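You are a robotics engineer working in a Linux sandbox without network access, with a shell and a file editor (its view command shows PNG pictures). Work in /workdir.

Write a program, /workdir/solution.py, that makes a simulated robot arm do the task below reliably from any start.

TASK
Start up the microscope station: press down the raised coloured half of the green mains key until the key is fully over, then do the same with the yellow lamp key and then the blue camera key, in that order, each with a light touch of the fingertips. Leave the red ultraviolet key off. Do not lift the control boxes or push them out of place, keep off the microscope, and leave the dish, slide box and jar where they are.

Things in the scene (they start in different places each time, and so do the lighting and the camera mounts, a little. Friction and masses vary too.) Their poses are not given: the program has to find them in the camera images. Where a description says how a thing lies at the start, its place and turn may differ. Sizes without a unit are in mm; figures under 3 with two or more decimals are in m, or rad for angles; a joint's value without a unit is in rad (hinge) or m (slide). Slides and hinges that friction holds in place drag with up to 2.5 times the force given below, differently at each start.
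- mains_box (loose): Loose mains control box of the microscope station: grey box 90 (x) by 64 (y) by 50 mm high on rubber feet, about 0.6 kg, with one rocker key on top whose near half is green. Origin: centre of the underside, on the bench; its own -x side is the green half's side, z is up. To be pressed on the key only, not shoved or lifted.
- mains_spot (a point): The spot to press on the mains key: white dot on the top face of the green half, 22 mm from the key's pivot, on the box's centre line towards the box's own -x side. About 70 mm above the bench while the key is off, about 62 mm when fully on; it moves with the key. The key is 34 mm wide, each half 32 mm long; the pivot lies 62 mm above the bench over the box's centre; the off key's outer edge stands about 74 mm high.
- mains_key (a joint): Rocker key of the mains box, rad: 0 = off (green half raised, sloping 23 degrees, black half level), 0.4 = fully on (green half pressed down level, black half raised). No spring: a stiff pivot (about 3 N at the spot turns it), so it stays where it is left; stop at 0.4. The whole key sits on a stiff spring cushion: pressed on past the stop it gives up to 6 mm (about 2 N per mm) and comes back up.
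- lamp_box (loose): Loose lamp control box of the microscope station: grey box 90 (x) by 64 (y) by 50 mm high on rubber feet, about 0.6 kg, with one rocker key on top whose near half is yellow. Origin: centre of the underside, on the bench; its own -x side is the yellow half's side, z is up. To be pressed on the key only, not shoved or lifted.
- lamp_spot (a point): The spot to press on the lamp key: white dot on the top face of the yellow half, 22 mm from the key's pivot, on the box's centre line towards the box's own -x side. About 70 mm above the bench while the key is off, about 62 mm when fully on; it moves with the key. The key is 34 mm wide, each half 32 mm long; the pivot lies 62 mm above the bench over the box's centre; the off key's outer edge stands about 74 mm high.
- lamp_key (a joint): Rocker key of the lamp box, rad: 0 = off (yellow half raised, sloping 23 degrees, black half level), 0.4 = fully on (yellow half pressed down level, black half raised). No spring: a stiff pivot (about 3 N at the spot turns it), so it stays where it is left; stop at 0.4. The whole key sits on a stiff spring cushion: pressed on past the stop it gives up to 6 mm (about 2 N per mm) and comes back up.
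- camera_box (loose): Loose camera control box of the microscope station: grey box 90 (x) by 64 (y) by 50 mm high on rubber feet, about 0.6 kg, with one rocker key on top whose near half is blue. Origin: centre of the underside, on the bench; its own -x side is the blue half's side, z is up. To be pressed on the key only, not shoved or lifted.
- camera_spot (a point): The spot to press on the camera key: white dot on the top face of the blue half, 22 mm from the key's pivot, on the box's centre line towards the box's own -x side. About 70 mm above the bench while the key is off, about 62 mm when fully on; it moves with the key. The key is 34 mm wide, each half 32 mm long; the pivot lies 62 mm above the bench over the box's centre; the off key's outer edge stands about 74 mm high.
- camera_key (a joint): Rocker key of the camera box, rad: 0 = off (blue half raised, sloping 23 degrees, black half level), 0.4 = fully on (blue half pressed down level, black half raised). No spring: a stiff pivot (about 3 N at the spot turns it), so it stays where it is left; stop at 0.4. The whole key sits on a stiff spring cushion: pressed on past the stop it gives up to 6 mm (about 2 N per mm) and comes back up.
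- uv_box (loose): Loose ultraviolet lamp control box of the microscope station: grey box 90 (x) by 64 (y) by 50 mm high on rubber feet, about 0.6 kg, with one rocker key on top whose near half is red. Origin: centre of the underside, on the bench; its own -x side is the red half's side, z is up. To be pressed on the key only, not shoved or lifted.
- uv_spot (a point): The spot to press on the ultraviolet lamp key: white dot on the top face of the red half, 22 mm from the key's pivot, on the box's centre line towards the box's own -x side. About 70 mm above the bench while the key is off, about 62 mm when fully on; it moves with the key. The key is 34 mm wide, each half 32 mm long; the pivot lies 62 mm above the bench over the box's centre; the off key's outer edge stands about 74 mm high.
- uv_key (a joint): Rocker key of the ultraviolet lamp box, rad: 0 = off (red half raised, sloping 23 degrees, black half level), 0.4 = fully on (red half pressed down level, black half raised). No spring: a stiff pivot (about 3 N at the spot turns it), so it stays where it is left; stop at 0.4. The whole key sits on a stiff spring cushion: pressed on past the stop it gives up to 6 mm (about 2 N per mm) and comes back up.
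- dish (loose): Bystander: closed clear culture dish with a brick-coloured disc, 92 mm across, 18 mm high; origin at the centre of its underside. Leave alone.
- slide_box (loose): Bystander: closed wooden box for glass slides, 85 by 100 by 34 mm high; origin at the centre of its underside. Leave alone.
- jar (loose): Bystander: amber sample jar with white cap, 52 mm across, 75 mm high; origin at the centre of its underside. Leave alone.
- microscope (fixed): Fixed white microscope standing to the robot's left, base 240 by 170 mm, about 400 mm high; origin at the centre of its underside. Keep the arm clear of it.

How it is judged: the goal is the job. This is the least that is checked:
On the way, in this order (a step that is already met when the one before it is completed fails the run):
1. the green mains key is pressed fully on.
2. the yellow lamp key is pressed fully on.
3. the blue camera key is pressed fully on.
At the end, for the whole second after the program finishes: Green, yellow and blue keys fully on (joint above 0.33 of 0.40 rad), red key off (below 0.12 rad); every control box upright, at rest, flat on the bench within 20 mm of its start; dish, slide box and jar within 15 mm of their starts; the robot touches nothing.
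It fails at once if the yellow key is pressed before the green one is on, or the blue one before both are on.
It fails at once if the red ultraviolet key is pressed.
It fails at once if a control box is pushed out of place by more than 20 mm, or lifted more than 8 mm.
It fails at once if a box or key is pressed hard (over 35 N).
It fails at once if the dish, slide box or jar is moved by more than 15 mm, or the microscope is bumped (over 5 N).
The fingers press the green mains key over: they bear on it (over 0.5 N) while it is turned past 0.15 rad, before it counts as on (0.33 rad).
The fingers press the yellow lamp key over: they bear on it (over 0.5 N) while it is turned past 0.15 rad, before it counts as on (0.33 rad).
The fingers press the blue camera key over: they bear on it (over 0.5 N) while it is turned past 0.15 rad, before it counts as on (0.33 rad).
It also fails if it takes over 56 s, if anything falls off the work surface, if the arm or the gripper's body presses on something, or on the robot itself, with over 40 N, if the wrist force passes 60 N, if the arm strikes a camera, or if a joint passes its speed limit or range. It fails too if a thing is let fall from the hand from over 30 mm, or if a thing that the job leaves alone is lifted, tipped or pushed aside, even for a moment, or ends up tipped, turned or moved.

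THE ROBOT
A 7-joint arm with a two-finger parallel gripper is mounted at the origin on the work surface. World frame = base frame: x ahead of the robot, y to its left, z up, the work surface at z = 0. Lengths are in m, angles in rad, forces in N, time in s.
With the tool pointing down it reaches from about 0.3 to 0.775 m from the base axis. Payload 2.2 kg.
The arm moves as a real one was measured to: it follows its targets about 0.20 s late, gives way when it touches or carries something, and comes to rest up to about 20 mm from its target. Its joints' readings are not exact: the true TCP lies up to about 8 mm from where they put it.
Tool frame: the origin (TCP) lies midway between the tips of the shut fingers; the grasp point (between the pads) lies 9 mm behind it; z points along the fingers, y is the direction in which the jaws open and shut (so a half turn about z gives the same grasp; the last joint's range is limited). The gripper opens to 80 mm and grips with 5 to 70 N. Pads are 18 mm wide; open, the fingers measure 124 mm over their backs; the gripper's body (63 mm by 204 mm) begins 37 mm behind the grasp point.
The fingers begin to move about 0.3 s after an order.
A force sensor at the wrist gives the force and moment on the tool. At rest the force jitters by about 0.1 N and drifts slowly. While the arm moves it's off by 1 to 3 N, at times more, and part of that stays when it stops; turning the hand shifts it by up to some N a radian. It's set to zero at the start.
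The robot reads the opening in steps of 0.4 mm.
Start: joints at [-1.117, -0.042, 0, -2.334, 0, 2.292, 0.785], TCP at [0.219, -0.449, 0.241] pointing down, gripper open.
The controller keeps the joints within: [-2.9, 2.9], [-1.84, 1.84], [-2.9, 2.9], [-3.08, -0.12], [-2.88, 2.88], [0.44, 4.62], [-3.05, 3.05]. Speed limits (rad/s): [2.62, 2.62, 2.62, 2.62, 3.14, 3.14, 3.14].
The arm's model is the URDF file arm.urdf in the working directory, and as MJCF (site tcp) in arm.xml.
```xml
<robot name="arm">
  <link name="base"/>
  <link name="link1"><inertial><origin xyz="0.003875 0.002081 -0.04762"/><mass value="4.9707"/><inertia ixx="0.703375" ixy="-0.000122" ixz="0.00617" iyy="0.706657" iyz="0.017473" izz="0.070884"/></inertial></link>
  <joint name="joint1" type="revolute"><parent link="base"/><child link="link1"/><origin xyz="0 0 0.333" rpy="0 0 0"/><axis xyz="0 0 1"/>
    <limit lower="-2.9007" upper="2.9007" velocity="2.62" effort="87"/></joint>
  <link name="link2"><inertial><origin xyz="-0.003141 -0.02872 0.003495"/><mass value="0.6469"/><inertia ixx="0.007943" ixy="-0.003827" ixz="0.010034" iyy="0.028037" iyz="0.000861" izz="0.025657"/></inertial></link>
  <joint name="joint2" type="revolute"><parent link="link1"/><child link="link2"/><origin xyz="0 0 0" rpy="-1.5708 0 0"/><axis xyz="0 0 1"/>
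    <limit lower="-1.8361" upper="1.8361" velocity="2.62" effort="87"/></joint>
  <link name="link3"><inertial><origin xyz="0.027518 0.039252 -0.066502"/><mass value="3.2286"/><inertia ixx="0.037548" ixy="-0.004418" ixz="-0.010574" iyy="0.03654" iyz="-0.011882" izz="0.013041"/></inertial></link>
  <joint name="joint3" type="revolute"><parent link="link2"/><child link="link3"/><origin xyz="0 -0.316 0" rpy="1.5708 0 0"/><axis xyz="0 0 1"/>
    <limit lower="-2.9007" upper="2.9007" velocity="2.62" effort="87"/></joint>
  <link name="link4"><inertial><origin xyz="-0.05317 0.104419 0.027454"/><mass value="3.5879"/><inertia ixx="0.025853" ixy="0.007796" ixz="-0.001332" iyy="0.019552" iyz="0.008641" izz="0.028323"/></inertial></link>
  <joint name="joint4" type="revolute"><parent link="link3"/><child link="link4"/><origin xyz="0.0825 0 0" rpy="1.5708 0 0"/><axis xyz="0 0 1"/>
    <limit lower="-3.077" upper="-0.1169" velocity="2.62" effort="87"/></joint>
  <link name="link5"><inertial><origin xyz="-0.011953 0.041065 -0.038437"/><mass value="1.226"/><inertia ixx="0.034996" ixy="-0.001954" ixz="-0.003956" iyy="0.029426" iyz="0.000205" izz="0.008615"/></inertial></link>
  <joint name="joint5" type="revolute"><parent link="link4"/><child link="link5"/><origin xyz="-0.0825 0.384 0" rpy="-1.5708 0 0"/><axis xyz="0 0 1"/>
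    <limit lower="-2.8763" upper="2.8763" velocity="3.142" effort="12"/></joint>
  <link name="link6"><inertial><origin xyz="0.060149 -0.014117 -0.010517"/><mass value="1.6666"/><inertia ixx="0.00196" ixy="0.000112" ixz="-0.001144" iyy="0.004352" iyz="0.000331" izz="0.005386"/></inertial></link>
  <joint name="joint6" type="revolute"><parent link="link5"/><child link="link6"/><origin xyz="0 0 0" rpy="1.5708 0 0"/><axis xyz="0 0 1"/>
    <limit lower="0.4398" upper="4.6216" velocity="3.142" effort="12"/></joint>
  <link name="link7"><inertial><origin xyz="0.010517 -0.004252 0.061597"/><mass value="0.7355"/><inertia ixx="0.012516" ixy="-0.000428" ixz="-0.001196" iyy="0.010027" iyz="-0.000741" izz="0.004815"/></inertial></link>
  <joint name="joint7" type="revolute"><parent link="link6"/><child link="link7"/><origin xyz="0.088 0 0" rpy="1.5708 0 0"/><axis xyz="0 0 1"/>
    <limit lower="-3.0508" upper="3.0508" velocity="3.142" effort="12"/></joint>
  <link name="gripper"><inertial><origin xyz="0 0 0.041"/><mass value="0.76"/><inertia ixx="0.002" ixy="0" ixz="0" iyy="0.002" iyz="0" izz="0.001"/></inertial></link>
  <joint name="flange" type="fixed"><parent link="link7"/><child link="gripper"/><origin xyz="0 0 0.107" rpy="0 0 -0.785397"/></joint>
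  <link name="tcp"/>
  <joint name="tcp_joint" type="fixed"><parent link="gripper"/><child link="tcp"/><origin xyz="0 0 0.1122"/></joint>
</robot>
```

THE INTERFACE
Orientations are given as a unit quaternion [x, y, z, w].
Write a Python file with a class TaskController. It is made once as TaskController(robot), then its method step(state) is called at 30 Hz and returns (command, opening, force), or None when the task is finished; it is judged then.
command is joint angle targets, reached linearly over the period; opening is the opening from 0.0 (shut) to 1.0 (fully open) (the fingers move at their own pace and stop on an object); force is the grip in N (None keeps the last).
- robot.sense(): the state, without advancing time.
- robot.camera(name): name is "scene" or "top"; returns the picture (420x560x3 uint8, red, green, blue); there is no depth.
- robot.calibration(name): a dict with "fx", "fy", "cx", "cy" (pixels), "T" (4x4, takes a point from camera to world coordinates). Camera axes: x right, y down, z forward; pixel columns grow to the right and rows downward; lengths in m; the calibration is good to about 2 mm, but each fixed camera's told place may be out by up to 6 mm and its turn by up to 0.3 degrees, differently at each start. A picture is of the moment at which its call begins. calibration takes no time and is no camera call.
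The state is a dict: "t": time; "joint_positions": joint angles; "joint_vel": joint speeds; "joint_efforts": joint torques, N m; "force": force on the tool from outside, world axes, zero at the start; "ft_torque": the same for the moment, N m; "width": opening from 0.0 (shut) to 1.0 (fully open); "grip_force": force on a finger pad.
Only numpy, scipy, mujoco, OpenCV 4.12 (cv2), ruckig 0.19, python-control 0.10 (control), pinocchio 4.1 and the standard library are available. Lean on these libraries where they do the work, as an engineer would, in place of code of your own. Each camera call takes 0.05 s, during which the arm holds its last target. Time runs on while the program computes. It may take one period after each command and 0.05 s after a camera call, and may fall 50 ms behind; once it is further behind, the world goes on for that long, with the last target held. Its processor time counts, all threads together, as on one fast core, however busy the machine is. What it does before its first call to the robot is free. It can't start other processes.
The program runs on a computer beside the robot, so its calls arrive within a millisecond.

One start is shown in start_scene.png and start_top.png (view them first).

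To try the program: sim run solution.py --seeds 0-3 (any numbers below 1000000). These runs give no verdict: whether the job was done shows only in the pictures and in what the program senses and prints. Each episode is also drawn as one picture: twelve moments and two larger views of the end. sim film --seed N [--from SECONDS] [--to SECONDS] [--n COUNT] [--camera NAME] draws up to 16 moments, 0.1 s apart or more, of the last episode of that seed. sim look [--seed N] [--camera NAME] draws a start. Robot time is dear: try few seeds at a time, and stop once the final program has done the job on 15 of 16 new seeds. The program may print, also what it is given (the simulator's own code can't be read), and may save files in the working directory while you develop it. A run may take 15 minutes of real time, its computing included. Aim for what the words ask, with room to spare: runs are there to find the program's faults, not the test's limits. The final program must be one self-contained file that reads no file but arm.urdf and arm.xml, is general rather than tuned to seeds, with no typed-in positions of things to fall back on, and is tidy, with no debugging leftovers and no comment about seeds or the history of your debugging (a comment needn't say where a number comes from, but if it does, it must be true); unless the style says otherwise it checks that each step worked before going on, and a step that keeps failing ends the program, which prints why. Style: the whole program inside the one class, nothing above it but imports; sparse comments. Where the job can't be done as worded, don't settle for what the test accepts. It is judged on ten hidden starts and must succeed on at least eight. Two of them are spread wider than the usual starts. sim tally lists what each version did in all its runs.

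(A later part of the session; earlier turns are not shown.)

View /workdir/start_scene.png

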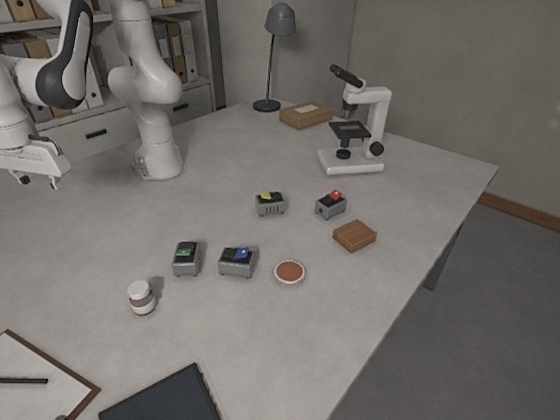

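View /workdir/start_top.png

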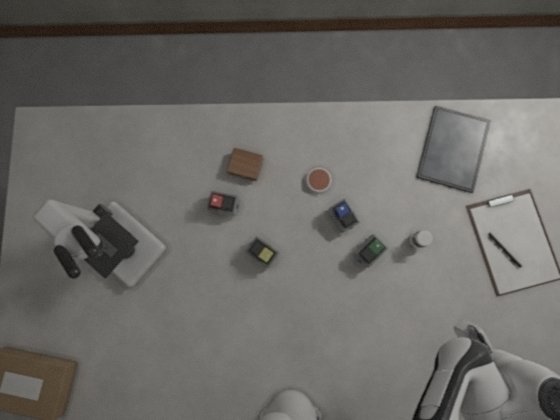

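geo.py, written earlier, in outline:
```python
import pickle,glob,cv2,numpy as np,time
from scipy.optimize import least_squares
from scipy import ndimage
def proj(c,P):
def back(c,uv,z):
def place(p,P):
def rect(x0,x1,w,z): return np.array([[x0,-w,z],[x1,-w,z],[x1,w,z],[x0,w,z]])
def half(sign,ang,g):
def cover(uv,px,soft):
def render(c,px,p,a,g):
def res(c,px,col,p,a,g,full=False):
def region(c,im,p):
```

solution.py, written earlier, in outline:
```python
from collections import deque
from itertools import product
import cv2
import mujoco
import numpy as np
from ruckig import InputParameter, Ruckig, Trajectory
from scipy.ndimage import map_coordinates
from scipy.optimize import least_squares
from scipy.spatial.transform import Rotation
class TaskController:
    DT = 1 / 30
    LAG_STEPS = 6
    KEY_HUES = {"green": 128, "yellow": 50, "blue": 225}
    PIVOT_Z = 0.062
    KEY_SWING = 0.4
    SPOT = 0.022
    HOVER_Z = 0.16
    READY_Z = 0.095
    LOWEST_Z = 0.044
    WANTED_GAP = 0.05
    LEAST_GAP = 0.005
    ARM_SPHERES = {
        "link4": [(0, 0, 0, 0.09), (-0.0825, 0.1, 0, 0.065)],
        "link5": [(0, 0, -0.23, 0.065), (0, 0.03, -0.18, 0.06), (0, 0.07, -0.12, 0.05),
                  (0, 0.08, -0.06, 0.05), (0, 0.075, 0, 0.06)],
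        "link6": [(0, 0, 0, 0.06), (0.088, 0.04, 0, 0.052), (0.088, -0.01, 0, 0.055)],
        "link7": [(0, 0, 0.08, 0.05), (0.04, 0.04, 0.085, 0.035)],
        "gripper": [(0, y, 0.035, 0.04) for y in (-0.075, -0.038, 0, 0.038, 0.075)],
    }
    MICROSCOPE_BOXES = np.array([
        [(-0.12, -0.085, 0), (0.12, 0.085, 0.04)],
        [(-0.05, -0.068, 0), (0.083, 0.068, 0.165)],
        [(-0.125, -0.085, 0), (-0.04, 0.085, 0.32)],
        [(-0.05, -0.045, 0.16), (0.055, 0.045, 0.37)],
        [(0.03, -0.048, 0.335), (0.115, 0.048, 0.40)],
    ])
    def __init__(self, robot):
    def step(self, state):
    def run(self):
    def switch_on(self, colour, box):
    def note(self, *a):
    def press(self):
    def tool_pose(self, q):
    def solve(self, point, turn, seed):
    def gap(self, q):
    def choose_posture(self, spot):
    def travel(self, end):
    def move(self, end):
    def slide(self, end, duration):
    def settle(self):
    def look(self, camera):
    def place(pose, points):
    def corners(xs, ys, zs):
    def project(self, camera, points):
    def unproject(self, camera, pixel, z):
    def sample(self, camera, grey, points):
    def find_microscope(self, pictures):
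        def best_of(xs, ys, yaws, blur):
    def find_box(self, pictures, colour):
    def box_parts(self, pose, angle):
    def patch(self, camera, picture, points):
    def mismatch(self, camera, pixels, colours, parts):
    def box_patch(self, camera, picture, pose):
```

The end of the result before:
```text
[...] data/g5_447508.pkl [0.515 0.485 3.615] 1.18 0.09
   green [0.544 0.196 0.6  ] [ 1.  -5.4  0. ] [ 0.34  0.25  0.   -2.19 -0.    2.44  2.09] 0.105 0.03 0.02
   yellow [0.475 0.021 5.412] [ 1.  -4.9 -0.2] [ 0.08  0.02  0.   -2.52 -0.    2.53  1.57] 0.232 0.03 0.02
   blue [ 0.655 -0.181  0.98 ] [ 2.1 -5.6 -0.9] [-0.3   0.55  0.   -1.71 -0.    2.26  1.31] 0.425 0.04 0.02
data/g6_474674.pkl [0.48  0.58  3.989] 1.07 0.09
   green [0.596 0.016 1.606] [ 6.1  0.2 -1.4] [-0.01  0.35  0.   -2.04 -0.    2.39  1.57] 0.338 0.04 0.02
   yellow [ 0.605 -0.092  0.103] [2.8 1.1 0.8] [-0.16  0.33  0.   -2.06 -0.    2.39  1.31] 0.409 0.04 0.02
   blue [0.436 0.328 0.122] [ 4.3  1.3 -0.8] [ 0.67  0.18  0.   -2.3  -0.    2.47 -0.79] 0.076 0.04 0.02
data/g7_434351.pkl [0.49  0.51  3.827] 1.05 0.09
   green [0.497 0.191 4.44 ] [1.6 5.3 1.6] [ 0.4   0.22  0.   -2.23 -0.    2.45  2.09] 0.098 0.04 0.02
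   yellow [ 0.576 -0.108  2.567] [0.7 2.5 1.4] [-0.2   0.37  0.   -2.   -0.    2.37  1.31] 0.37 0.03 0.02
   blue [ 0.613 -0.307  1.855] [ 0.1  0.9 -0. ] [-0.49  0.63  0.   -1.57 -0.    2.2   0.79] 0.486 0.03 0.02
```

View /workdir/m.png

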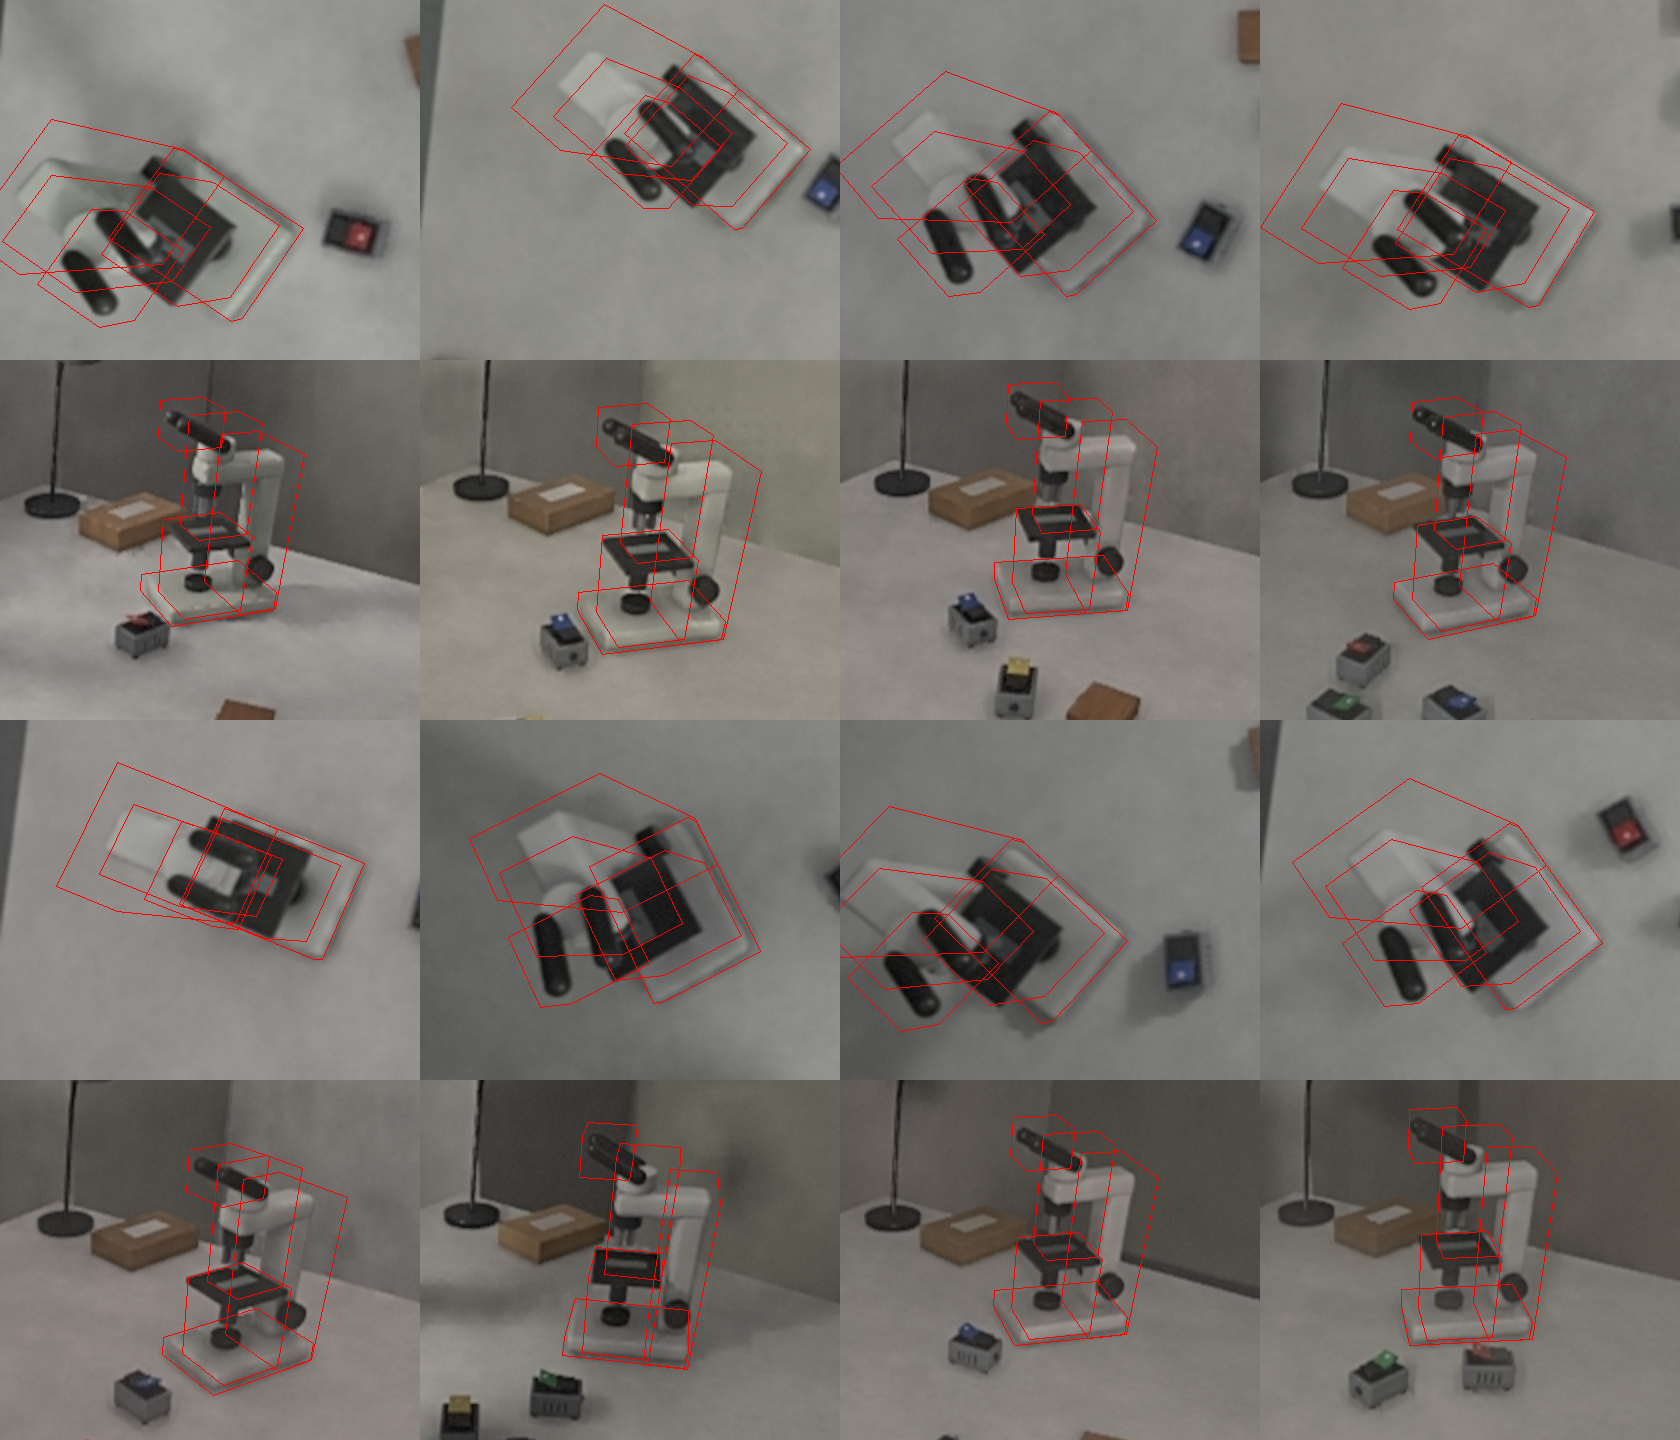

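```bash
cd /workdir; cat > hook.py <<'E'

import pickle
Base=TaskController
class TaskController(Base):
    def __init__(s,r):
        s.log=[];s.notes=[];super().__init__(r)
        s.name='data/r_%06d.pkl'%int(abs(s.cameras['top']['T'][0][3])*1e6)
    def look(s,c):
        p=super().look(c);s.notes.append(('look',c,dict(s.state),p.astype(np.float16)));return p
    def note(s,tag,*a):
        s.notes.append((tag,a,dict(s.state),{c:s.robot.camera(c) for c in s.cameras}))
    def step(s,st):
        o=super().step(st);s.log.append((dict(st),s.goal.copy(),s.trim.copy()))
        if o is None:
            pickle.dump((s.cameras,s.log,s.notes),open(s.name,'wb'));print(s.name)
        return o
E
cat solution.py hook.py > dev.py; sim run dev.py --seeds 0-1
cat > plot.py <<'E'
import pickle,sys,numpy as np,cv2,mujoco
m=mujoco.MjModel.from_xml_path('arm.xml');d=mujoco.MjData(m)
def fk(q): d.qpos[:]=q;mujoco.mj_kinematics(m,d);return d.site_xpos[0].copy()
def panel(t,Y,lo,hi,title,W=1800,H=230):
    im=np.full((H,W,3),255,np.uint8)
    for v in np.linspace(lo,hi,9):
        y=int((hi-v)/(hi-lo)*(H-1));cv2.line(im,(0,y),(W,y),(220,220,220));cv2.putText(im,'%g'%v,(0,y),0,.4,(0,0,0))
    for s in range(int(t[0]),int(t[-1])+1):
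        x=int((s-t[0])/(t[-1]-t[0])*W);cv2.line(im,(x,0),(x,H),(220,220,220));cv2.putText(im,str(s),(x,H-2),0,.4,(0,0,0))
    for y,c in zip(Y.T,[(0,0,255),(0,160,0),(255,0,0)]):
        cv2.polylines(im,[np.c_[(t-t[0])/(t[-1]-t[0])*W,(hi-y)/(hi-lo)*(H-1)].astype(np.int32)],False,c,1,cv2.LINE_AA)
    cv2.putText(im,title,(60,15),0,.5,(0,0,0));return im
out=[]
for f in sys.argv[1:]:
    cams,log,notes=pickle.load(open(f,'rb'))
    t=np.array([l[0]['t'] for l in log]);P=np.array([fk(l[0]['joint_positions']) for l in log]);G=np.array([fk(l[1]) for l in log]);C=np.array([fk(l[1]+l[2]) for l in log]);F=np.array([l[0]['force'] for l in log])
    out+=[panel(t,np.c_[G[:,2],C[:,2],P[:,2]]*1e3,40,120,f+' z goal/cmd/meas'),panel(t,(P-G)*1e3,-12,12,'meas-goal'),panel(t,F,-8,16,'F')]
cv2.imwrite('p.png',np.vstack(out))
E
python plot.py data/r_*
```

View /workdir/p.png

```text
seed 0: ran (41.93 s, 0.23 s of it while the program computed)
  peaks (forces smoothed over 0.04 s; joint_speed as a share of its limit): {'wrist_N': 9.5, 'joint_speed': 0.44}
  printed:
    data/r_455060.pkl
seed 1: ran (40.62 s, 0.22 s of it while the program computed)
  peaks (forces smoothed over 0.04 s; joint_speed as a share of its limit): {'wrist_N': 10.81, 'joint_speed': 0.4}
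  printed:
    data/r_437554.pkl
seed 0 drawn, picture: /workdir/pics/film_10_0.png
seed 1 drawn, picture: /workdir/pics/film_10_1.png
2 run
```

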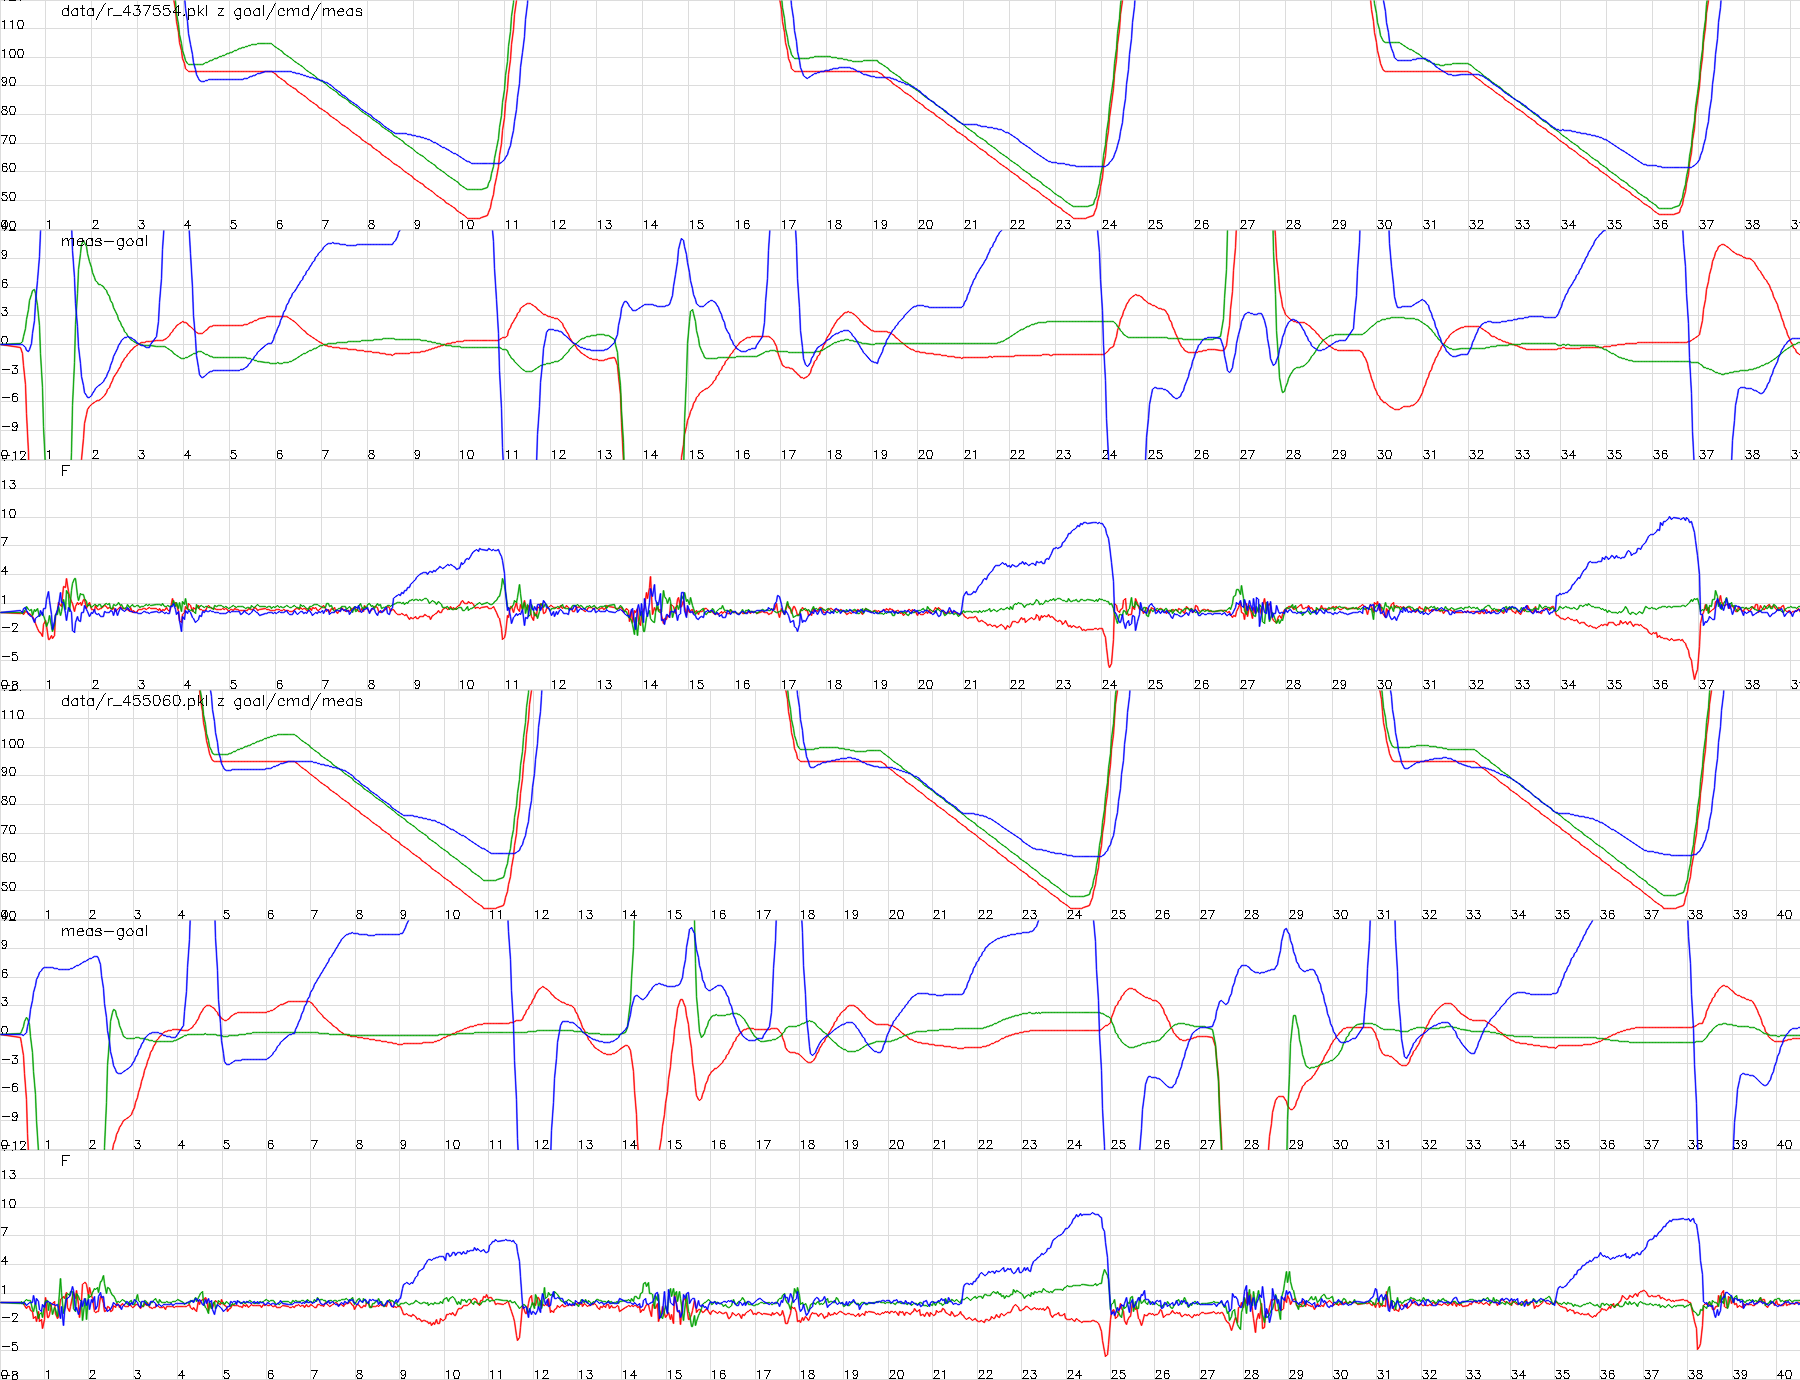

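```bash
cd /workdir; cat > crops.py <<'E'
import pickle,sys,numpy as np,cv2,mujoco
m=mujoco.MjModel.from_xml_path('arm.xml');d=mujoco.MjData(m)
def fk(q): d.qpos[:]=q;mujoco.mj_kinematics(m,d);return d.site_xpos[0].copy()
from geo import proj
rows=[]
for f in sys.argv[1:]:
    cams,log,notes=pickle.load(open(f,'rb'));row=[]
    for n in notes:
        if n[0] in('ready','pressed','after'):
            u=proj(cams['scene'],np.r_[n[1][2],.085]);im=cv2.getRectSubPix(n[3]['scene'],(64,64),tuple(map(float,u.round())))
            im=cv2.resize(im,None,fx=5,fy=5,interpolation=cv2.INTER_CUBIC)
            v=(proj(cams['scene'],fk(n[2]['joint_positions']))-u.round()+32)*5
            cv2.circle(im,tuple(v.astype(int).tolist()),2,(255,0,0),-1);row.append(im)
    rows+=[np.hstack(row[i:i+3]) for i in(0,3,6)]
cv2.imwrite('z.png',(np.hstack([np.vstack(rows[i:i+3]) for i in range(0,len(rows),3)])[:,:,::-1]*1.4).clip(0,255).astype(np.uint8))
E
python crops.py data/r_*
```

View /workdir/z.png

View /workdir/pics/film_10_1.png

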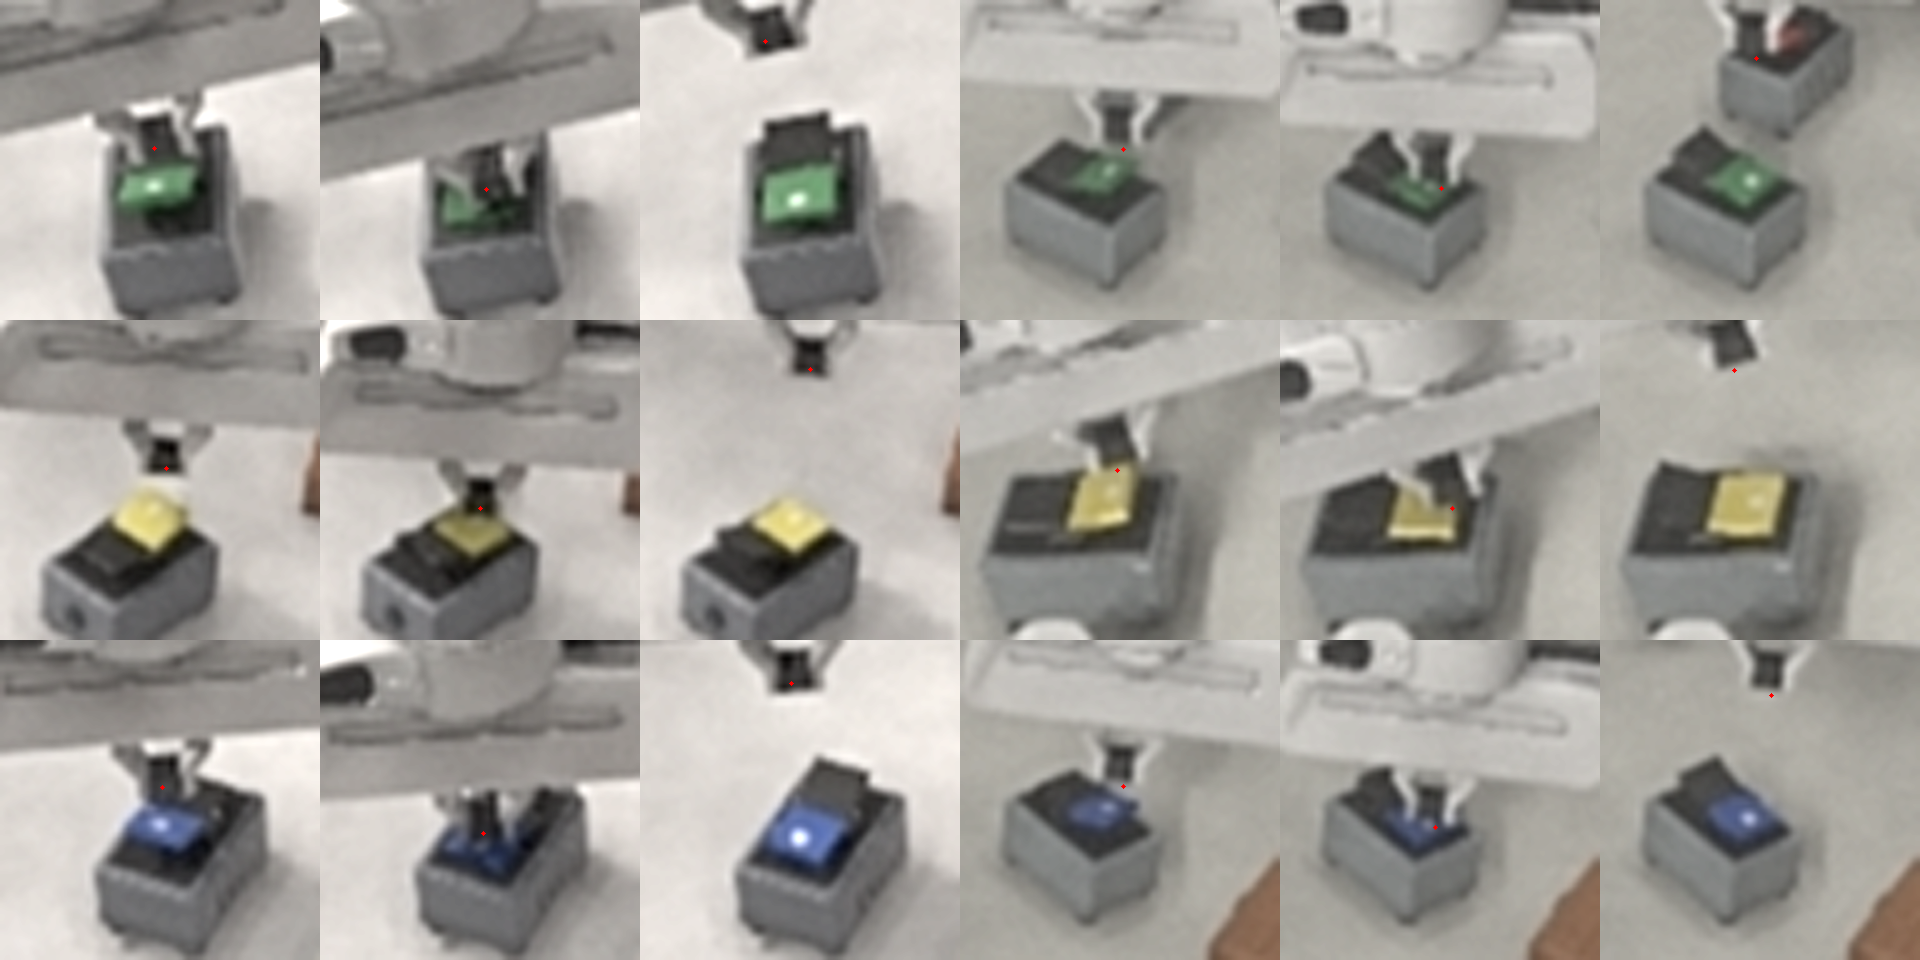

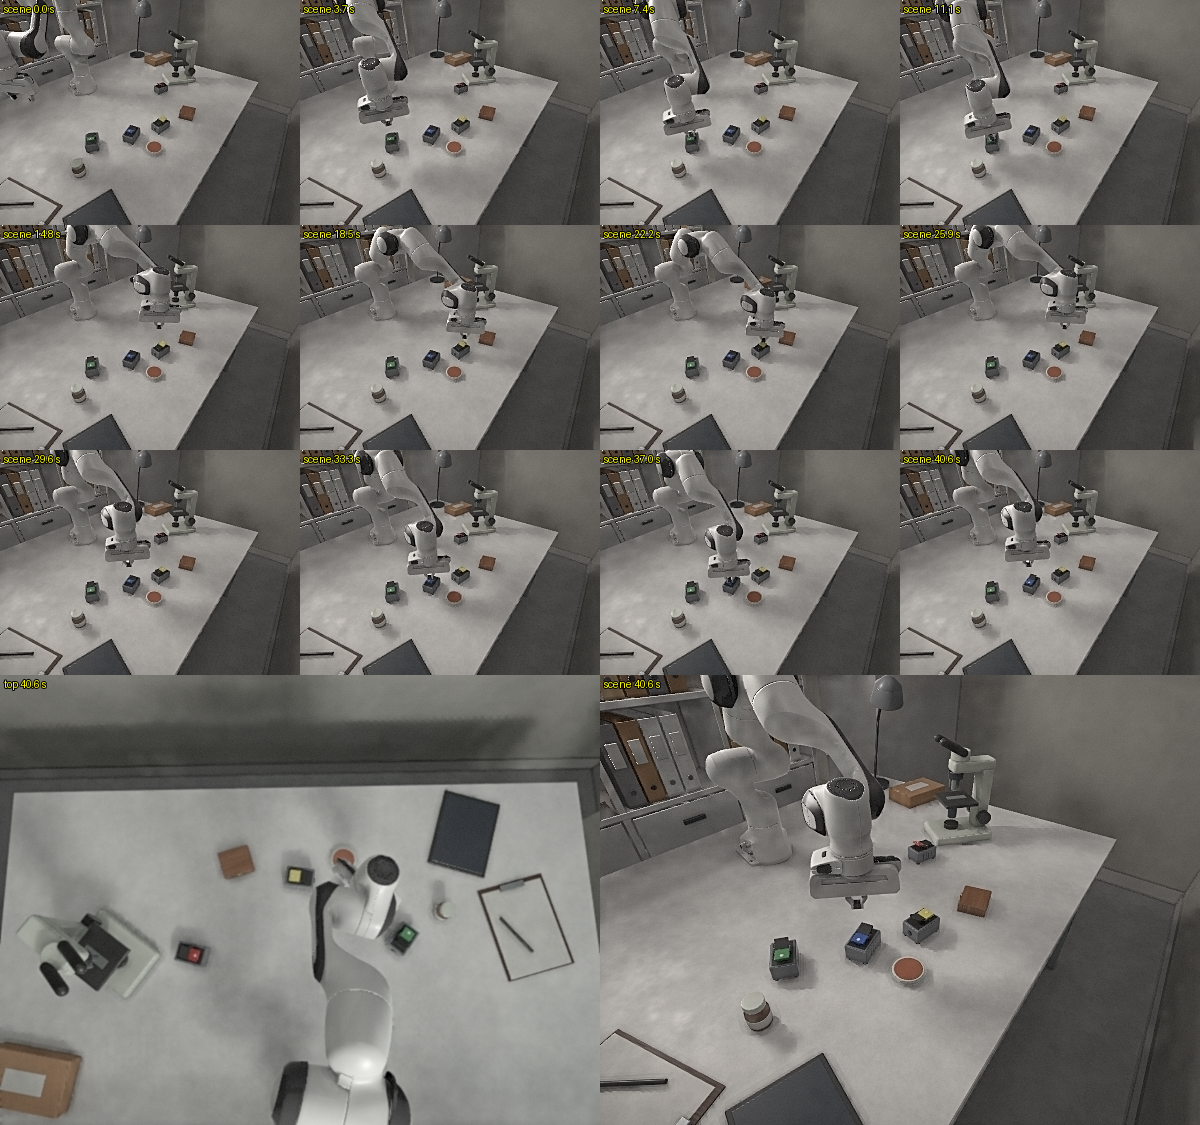

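```bash
cd /workdir; cat > fing.py <<'E'
import pickle,glob,cv2,numpy as np
from solution import TaskController as TC
from scipy.optimize import least_squares
class Fake:
    def __init__(s,cams,st): s.c=cams;s.st=st
    def calibration(s,n): return s.c[n]
    def sense(s): return s.st
def mism(c,pixels,colours,parts,back,full=False):
    layers=back[None]
    for part in parts:
        outline = c.project('scene', part)
        outline = outline[cv2.convexHull(outline.astype(np.float32), returnPoints=False)[:, 0]]
        edges = np.roll(outline, -1, axis=0) - outline
        normals = edges[:, ::-1] * [-1, 1] / (np.linalg.norm(edges, axis=1, keepdims=True) + 1e-9)
        depth = (normals @ pixels.T - np.sum(normals * outline, axis=1, keepdims=True)).min(axis=0)
        cover = 0.5 + 0.5 * np.tanh(depth / 0.8)
        layers = np.vstack([layers * (1 - cover), cover])
    paint = np.linalg.solve(layers @ layers.T + 1e-3 * np.eye(len(layers)), layers @ colours)
    return layers.T@paint if full else (layers.T @ paint - colours).ravel()
rows=[]
for f in sorted(glob.glob('data/r_*')):
    cams,log,notes=pickle.load(open(f,'rb'));c=TC(Fake(cams,log[0][0]))
    bg=[n for n in notes if n[0]=='look' and n[1]=='scene'][0][3].astype(np.float32).mean(2)
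    row=[]
    for n in notes:
        if n[0]=='look':continue
        pic=n[3]['scene'].astype(np.float32);box=n[1][1]
        if n[0] in('hover','after'):
            patch=c.box_patch('scene',pic,box['scene'])
            r=least_squares(lambda p:c.mismatch('scene',*patch,c.box_parts(p[:3],p[3])),np.r_[box['scene'],.2],x_scale=[.003,.003,.1,.1],ftol=1e-3).x
            r2=least_squares(lambda p:c.mismatch('scene',*patch,c.box_parts(box['scene'],p[0])),[.2],ftol=1e-3).x
            p,R=c.tool_pose(n[2]['joint_positions'])
            u=c.project('scene',p-R[:,2]*.009);im=cv2.resize(cv2.getRectSubPix(pic,(25,25),tuple(map(float,u.round()))),None,fx=12,fy=12,interpolation=cv2.INTER_CUBIC)
            for part in [c.corners((-.009,.009),(-.0075,.0075),(-.018,0))]:
                v=(c.project('scene',part@R.T+p)-u.round()+12.5)*12;cv2.polylines(im,[cv2.convexHull(v.astype(np.int32))],True,(255,0,0))
            row.append(im)
            print(n[0],n[1][0],((r[:3]-box['scene'])*[1e3,1e3,57]).round(1),r[3].round(2),r2.round(2))
    rows.append(np.hstack(row))
cv2.imwrite('z.png',(np.vstack(rows)[:,:,::-1]*1.3).clip(0,255))
E
python fing.py 2>/dev/null
```

View /workdir/z.png

```text
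hover green [-0.4  0.4  0.3] -0.09 [-0.09]
after green [-1.3  0.6  0.1] 0.29 [0.32]
hover yellow [ 0.1  0.  -0.2] -0.17 [-0.16]
after yellow [-0.1  1.2 -0.3] 0.3 [0.29]
hover blue [-0.2  0.3  0.1] -0.07 [-0.07]
after blue [-1.   1.1 -0.4] 0.31 [0.33]
hover green [ 0.   0.1 -0.3] -0.03 [-0.03]
after green [-0.3  0.1 -1.8] 0.32 [0.34]
hover yellow [-0.2 -0.1  0.4] 0.04 [0.03]
after yellow [-0.1 -0.3  0.1] 0.4 [0.4]
hover blue [0.1 0.  0.3] 0.0 [-0.]
after blue [-0.6  0.6 -1.1] 0.35 [0.38]
```

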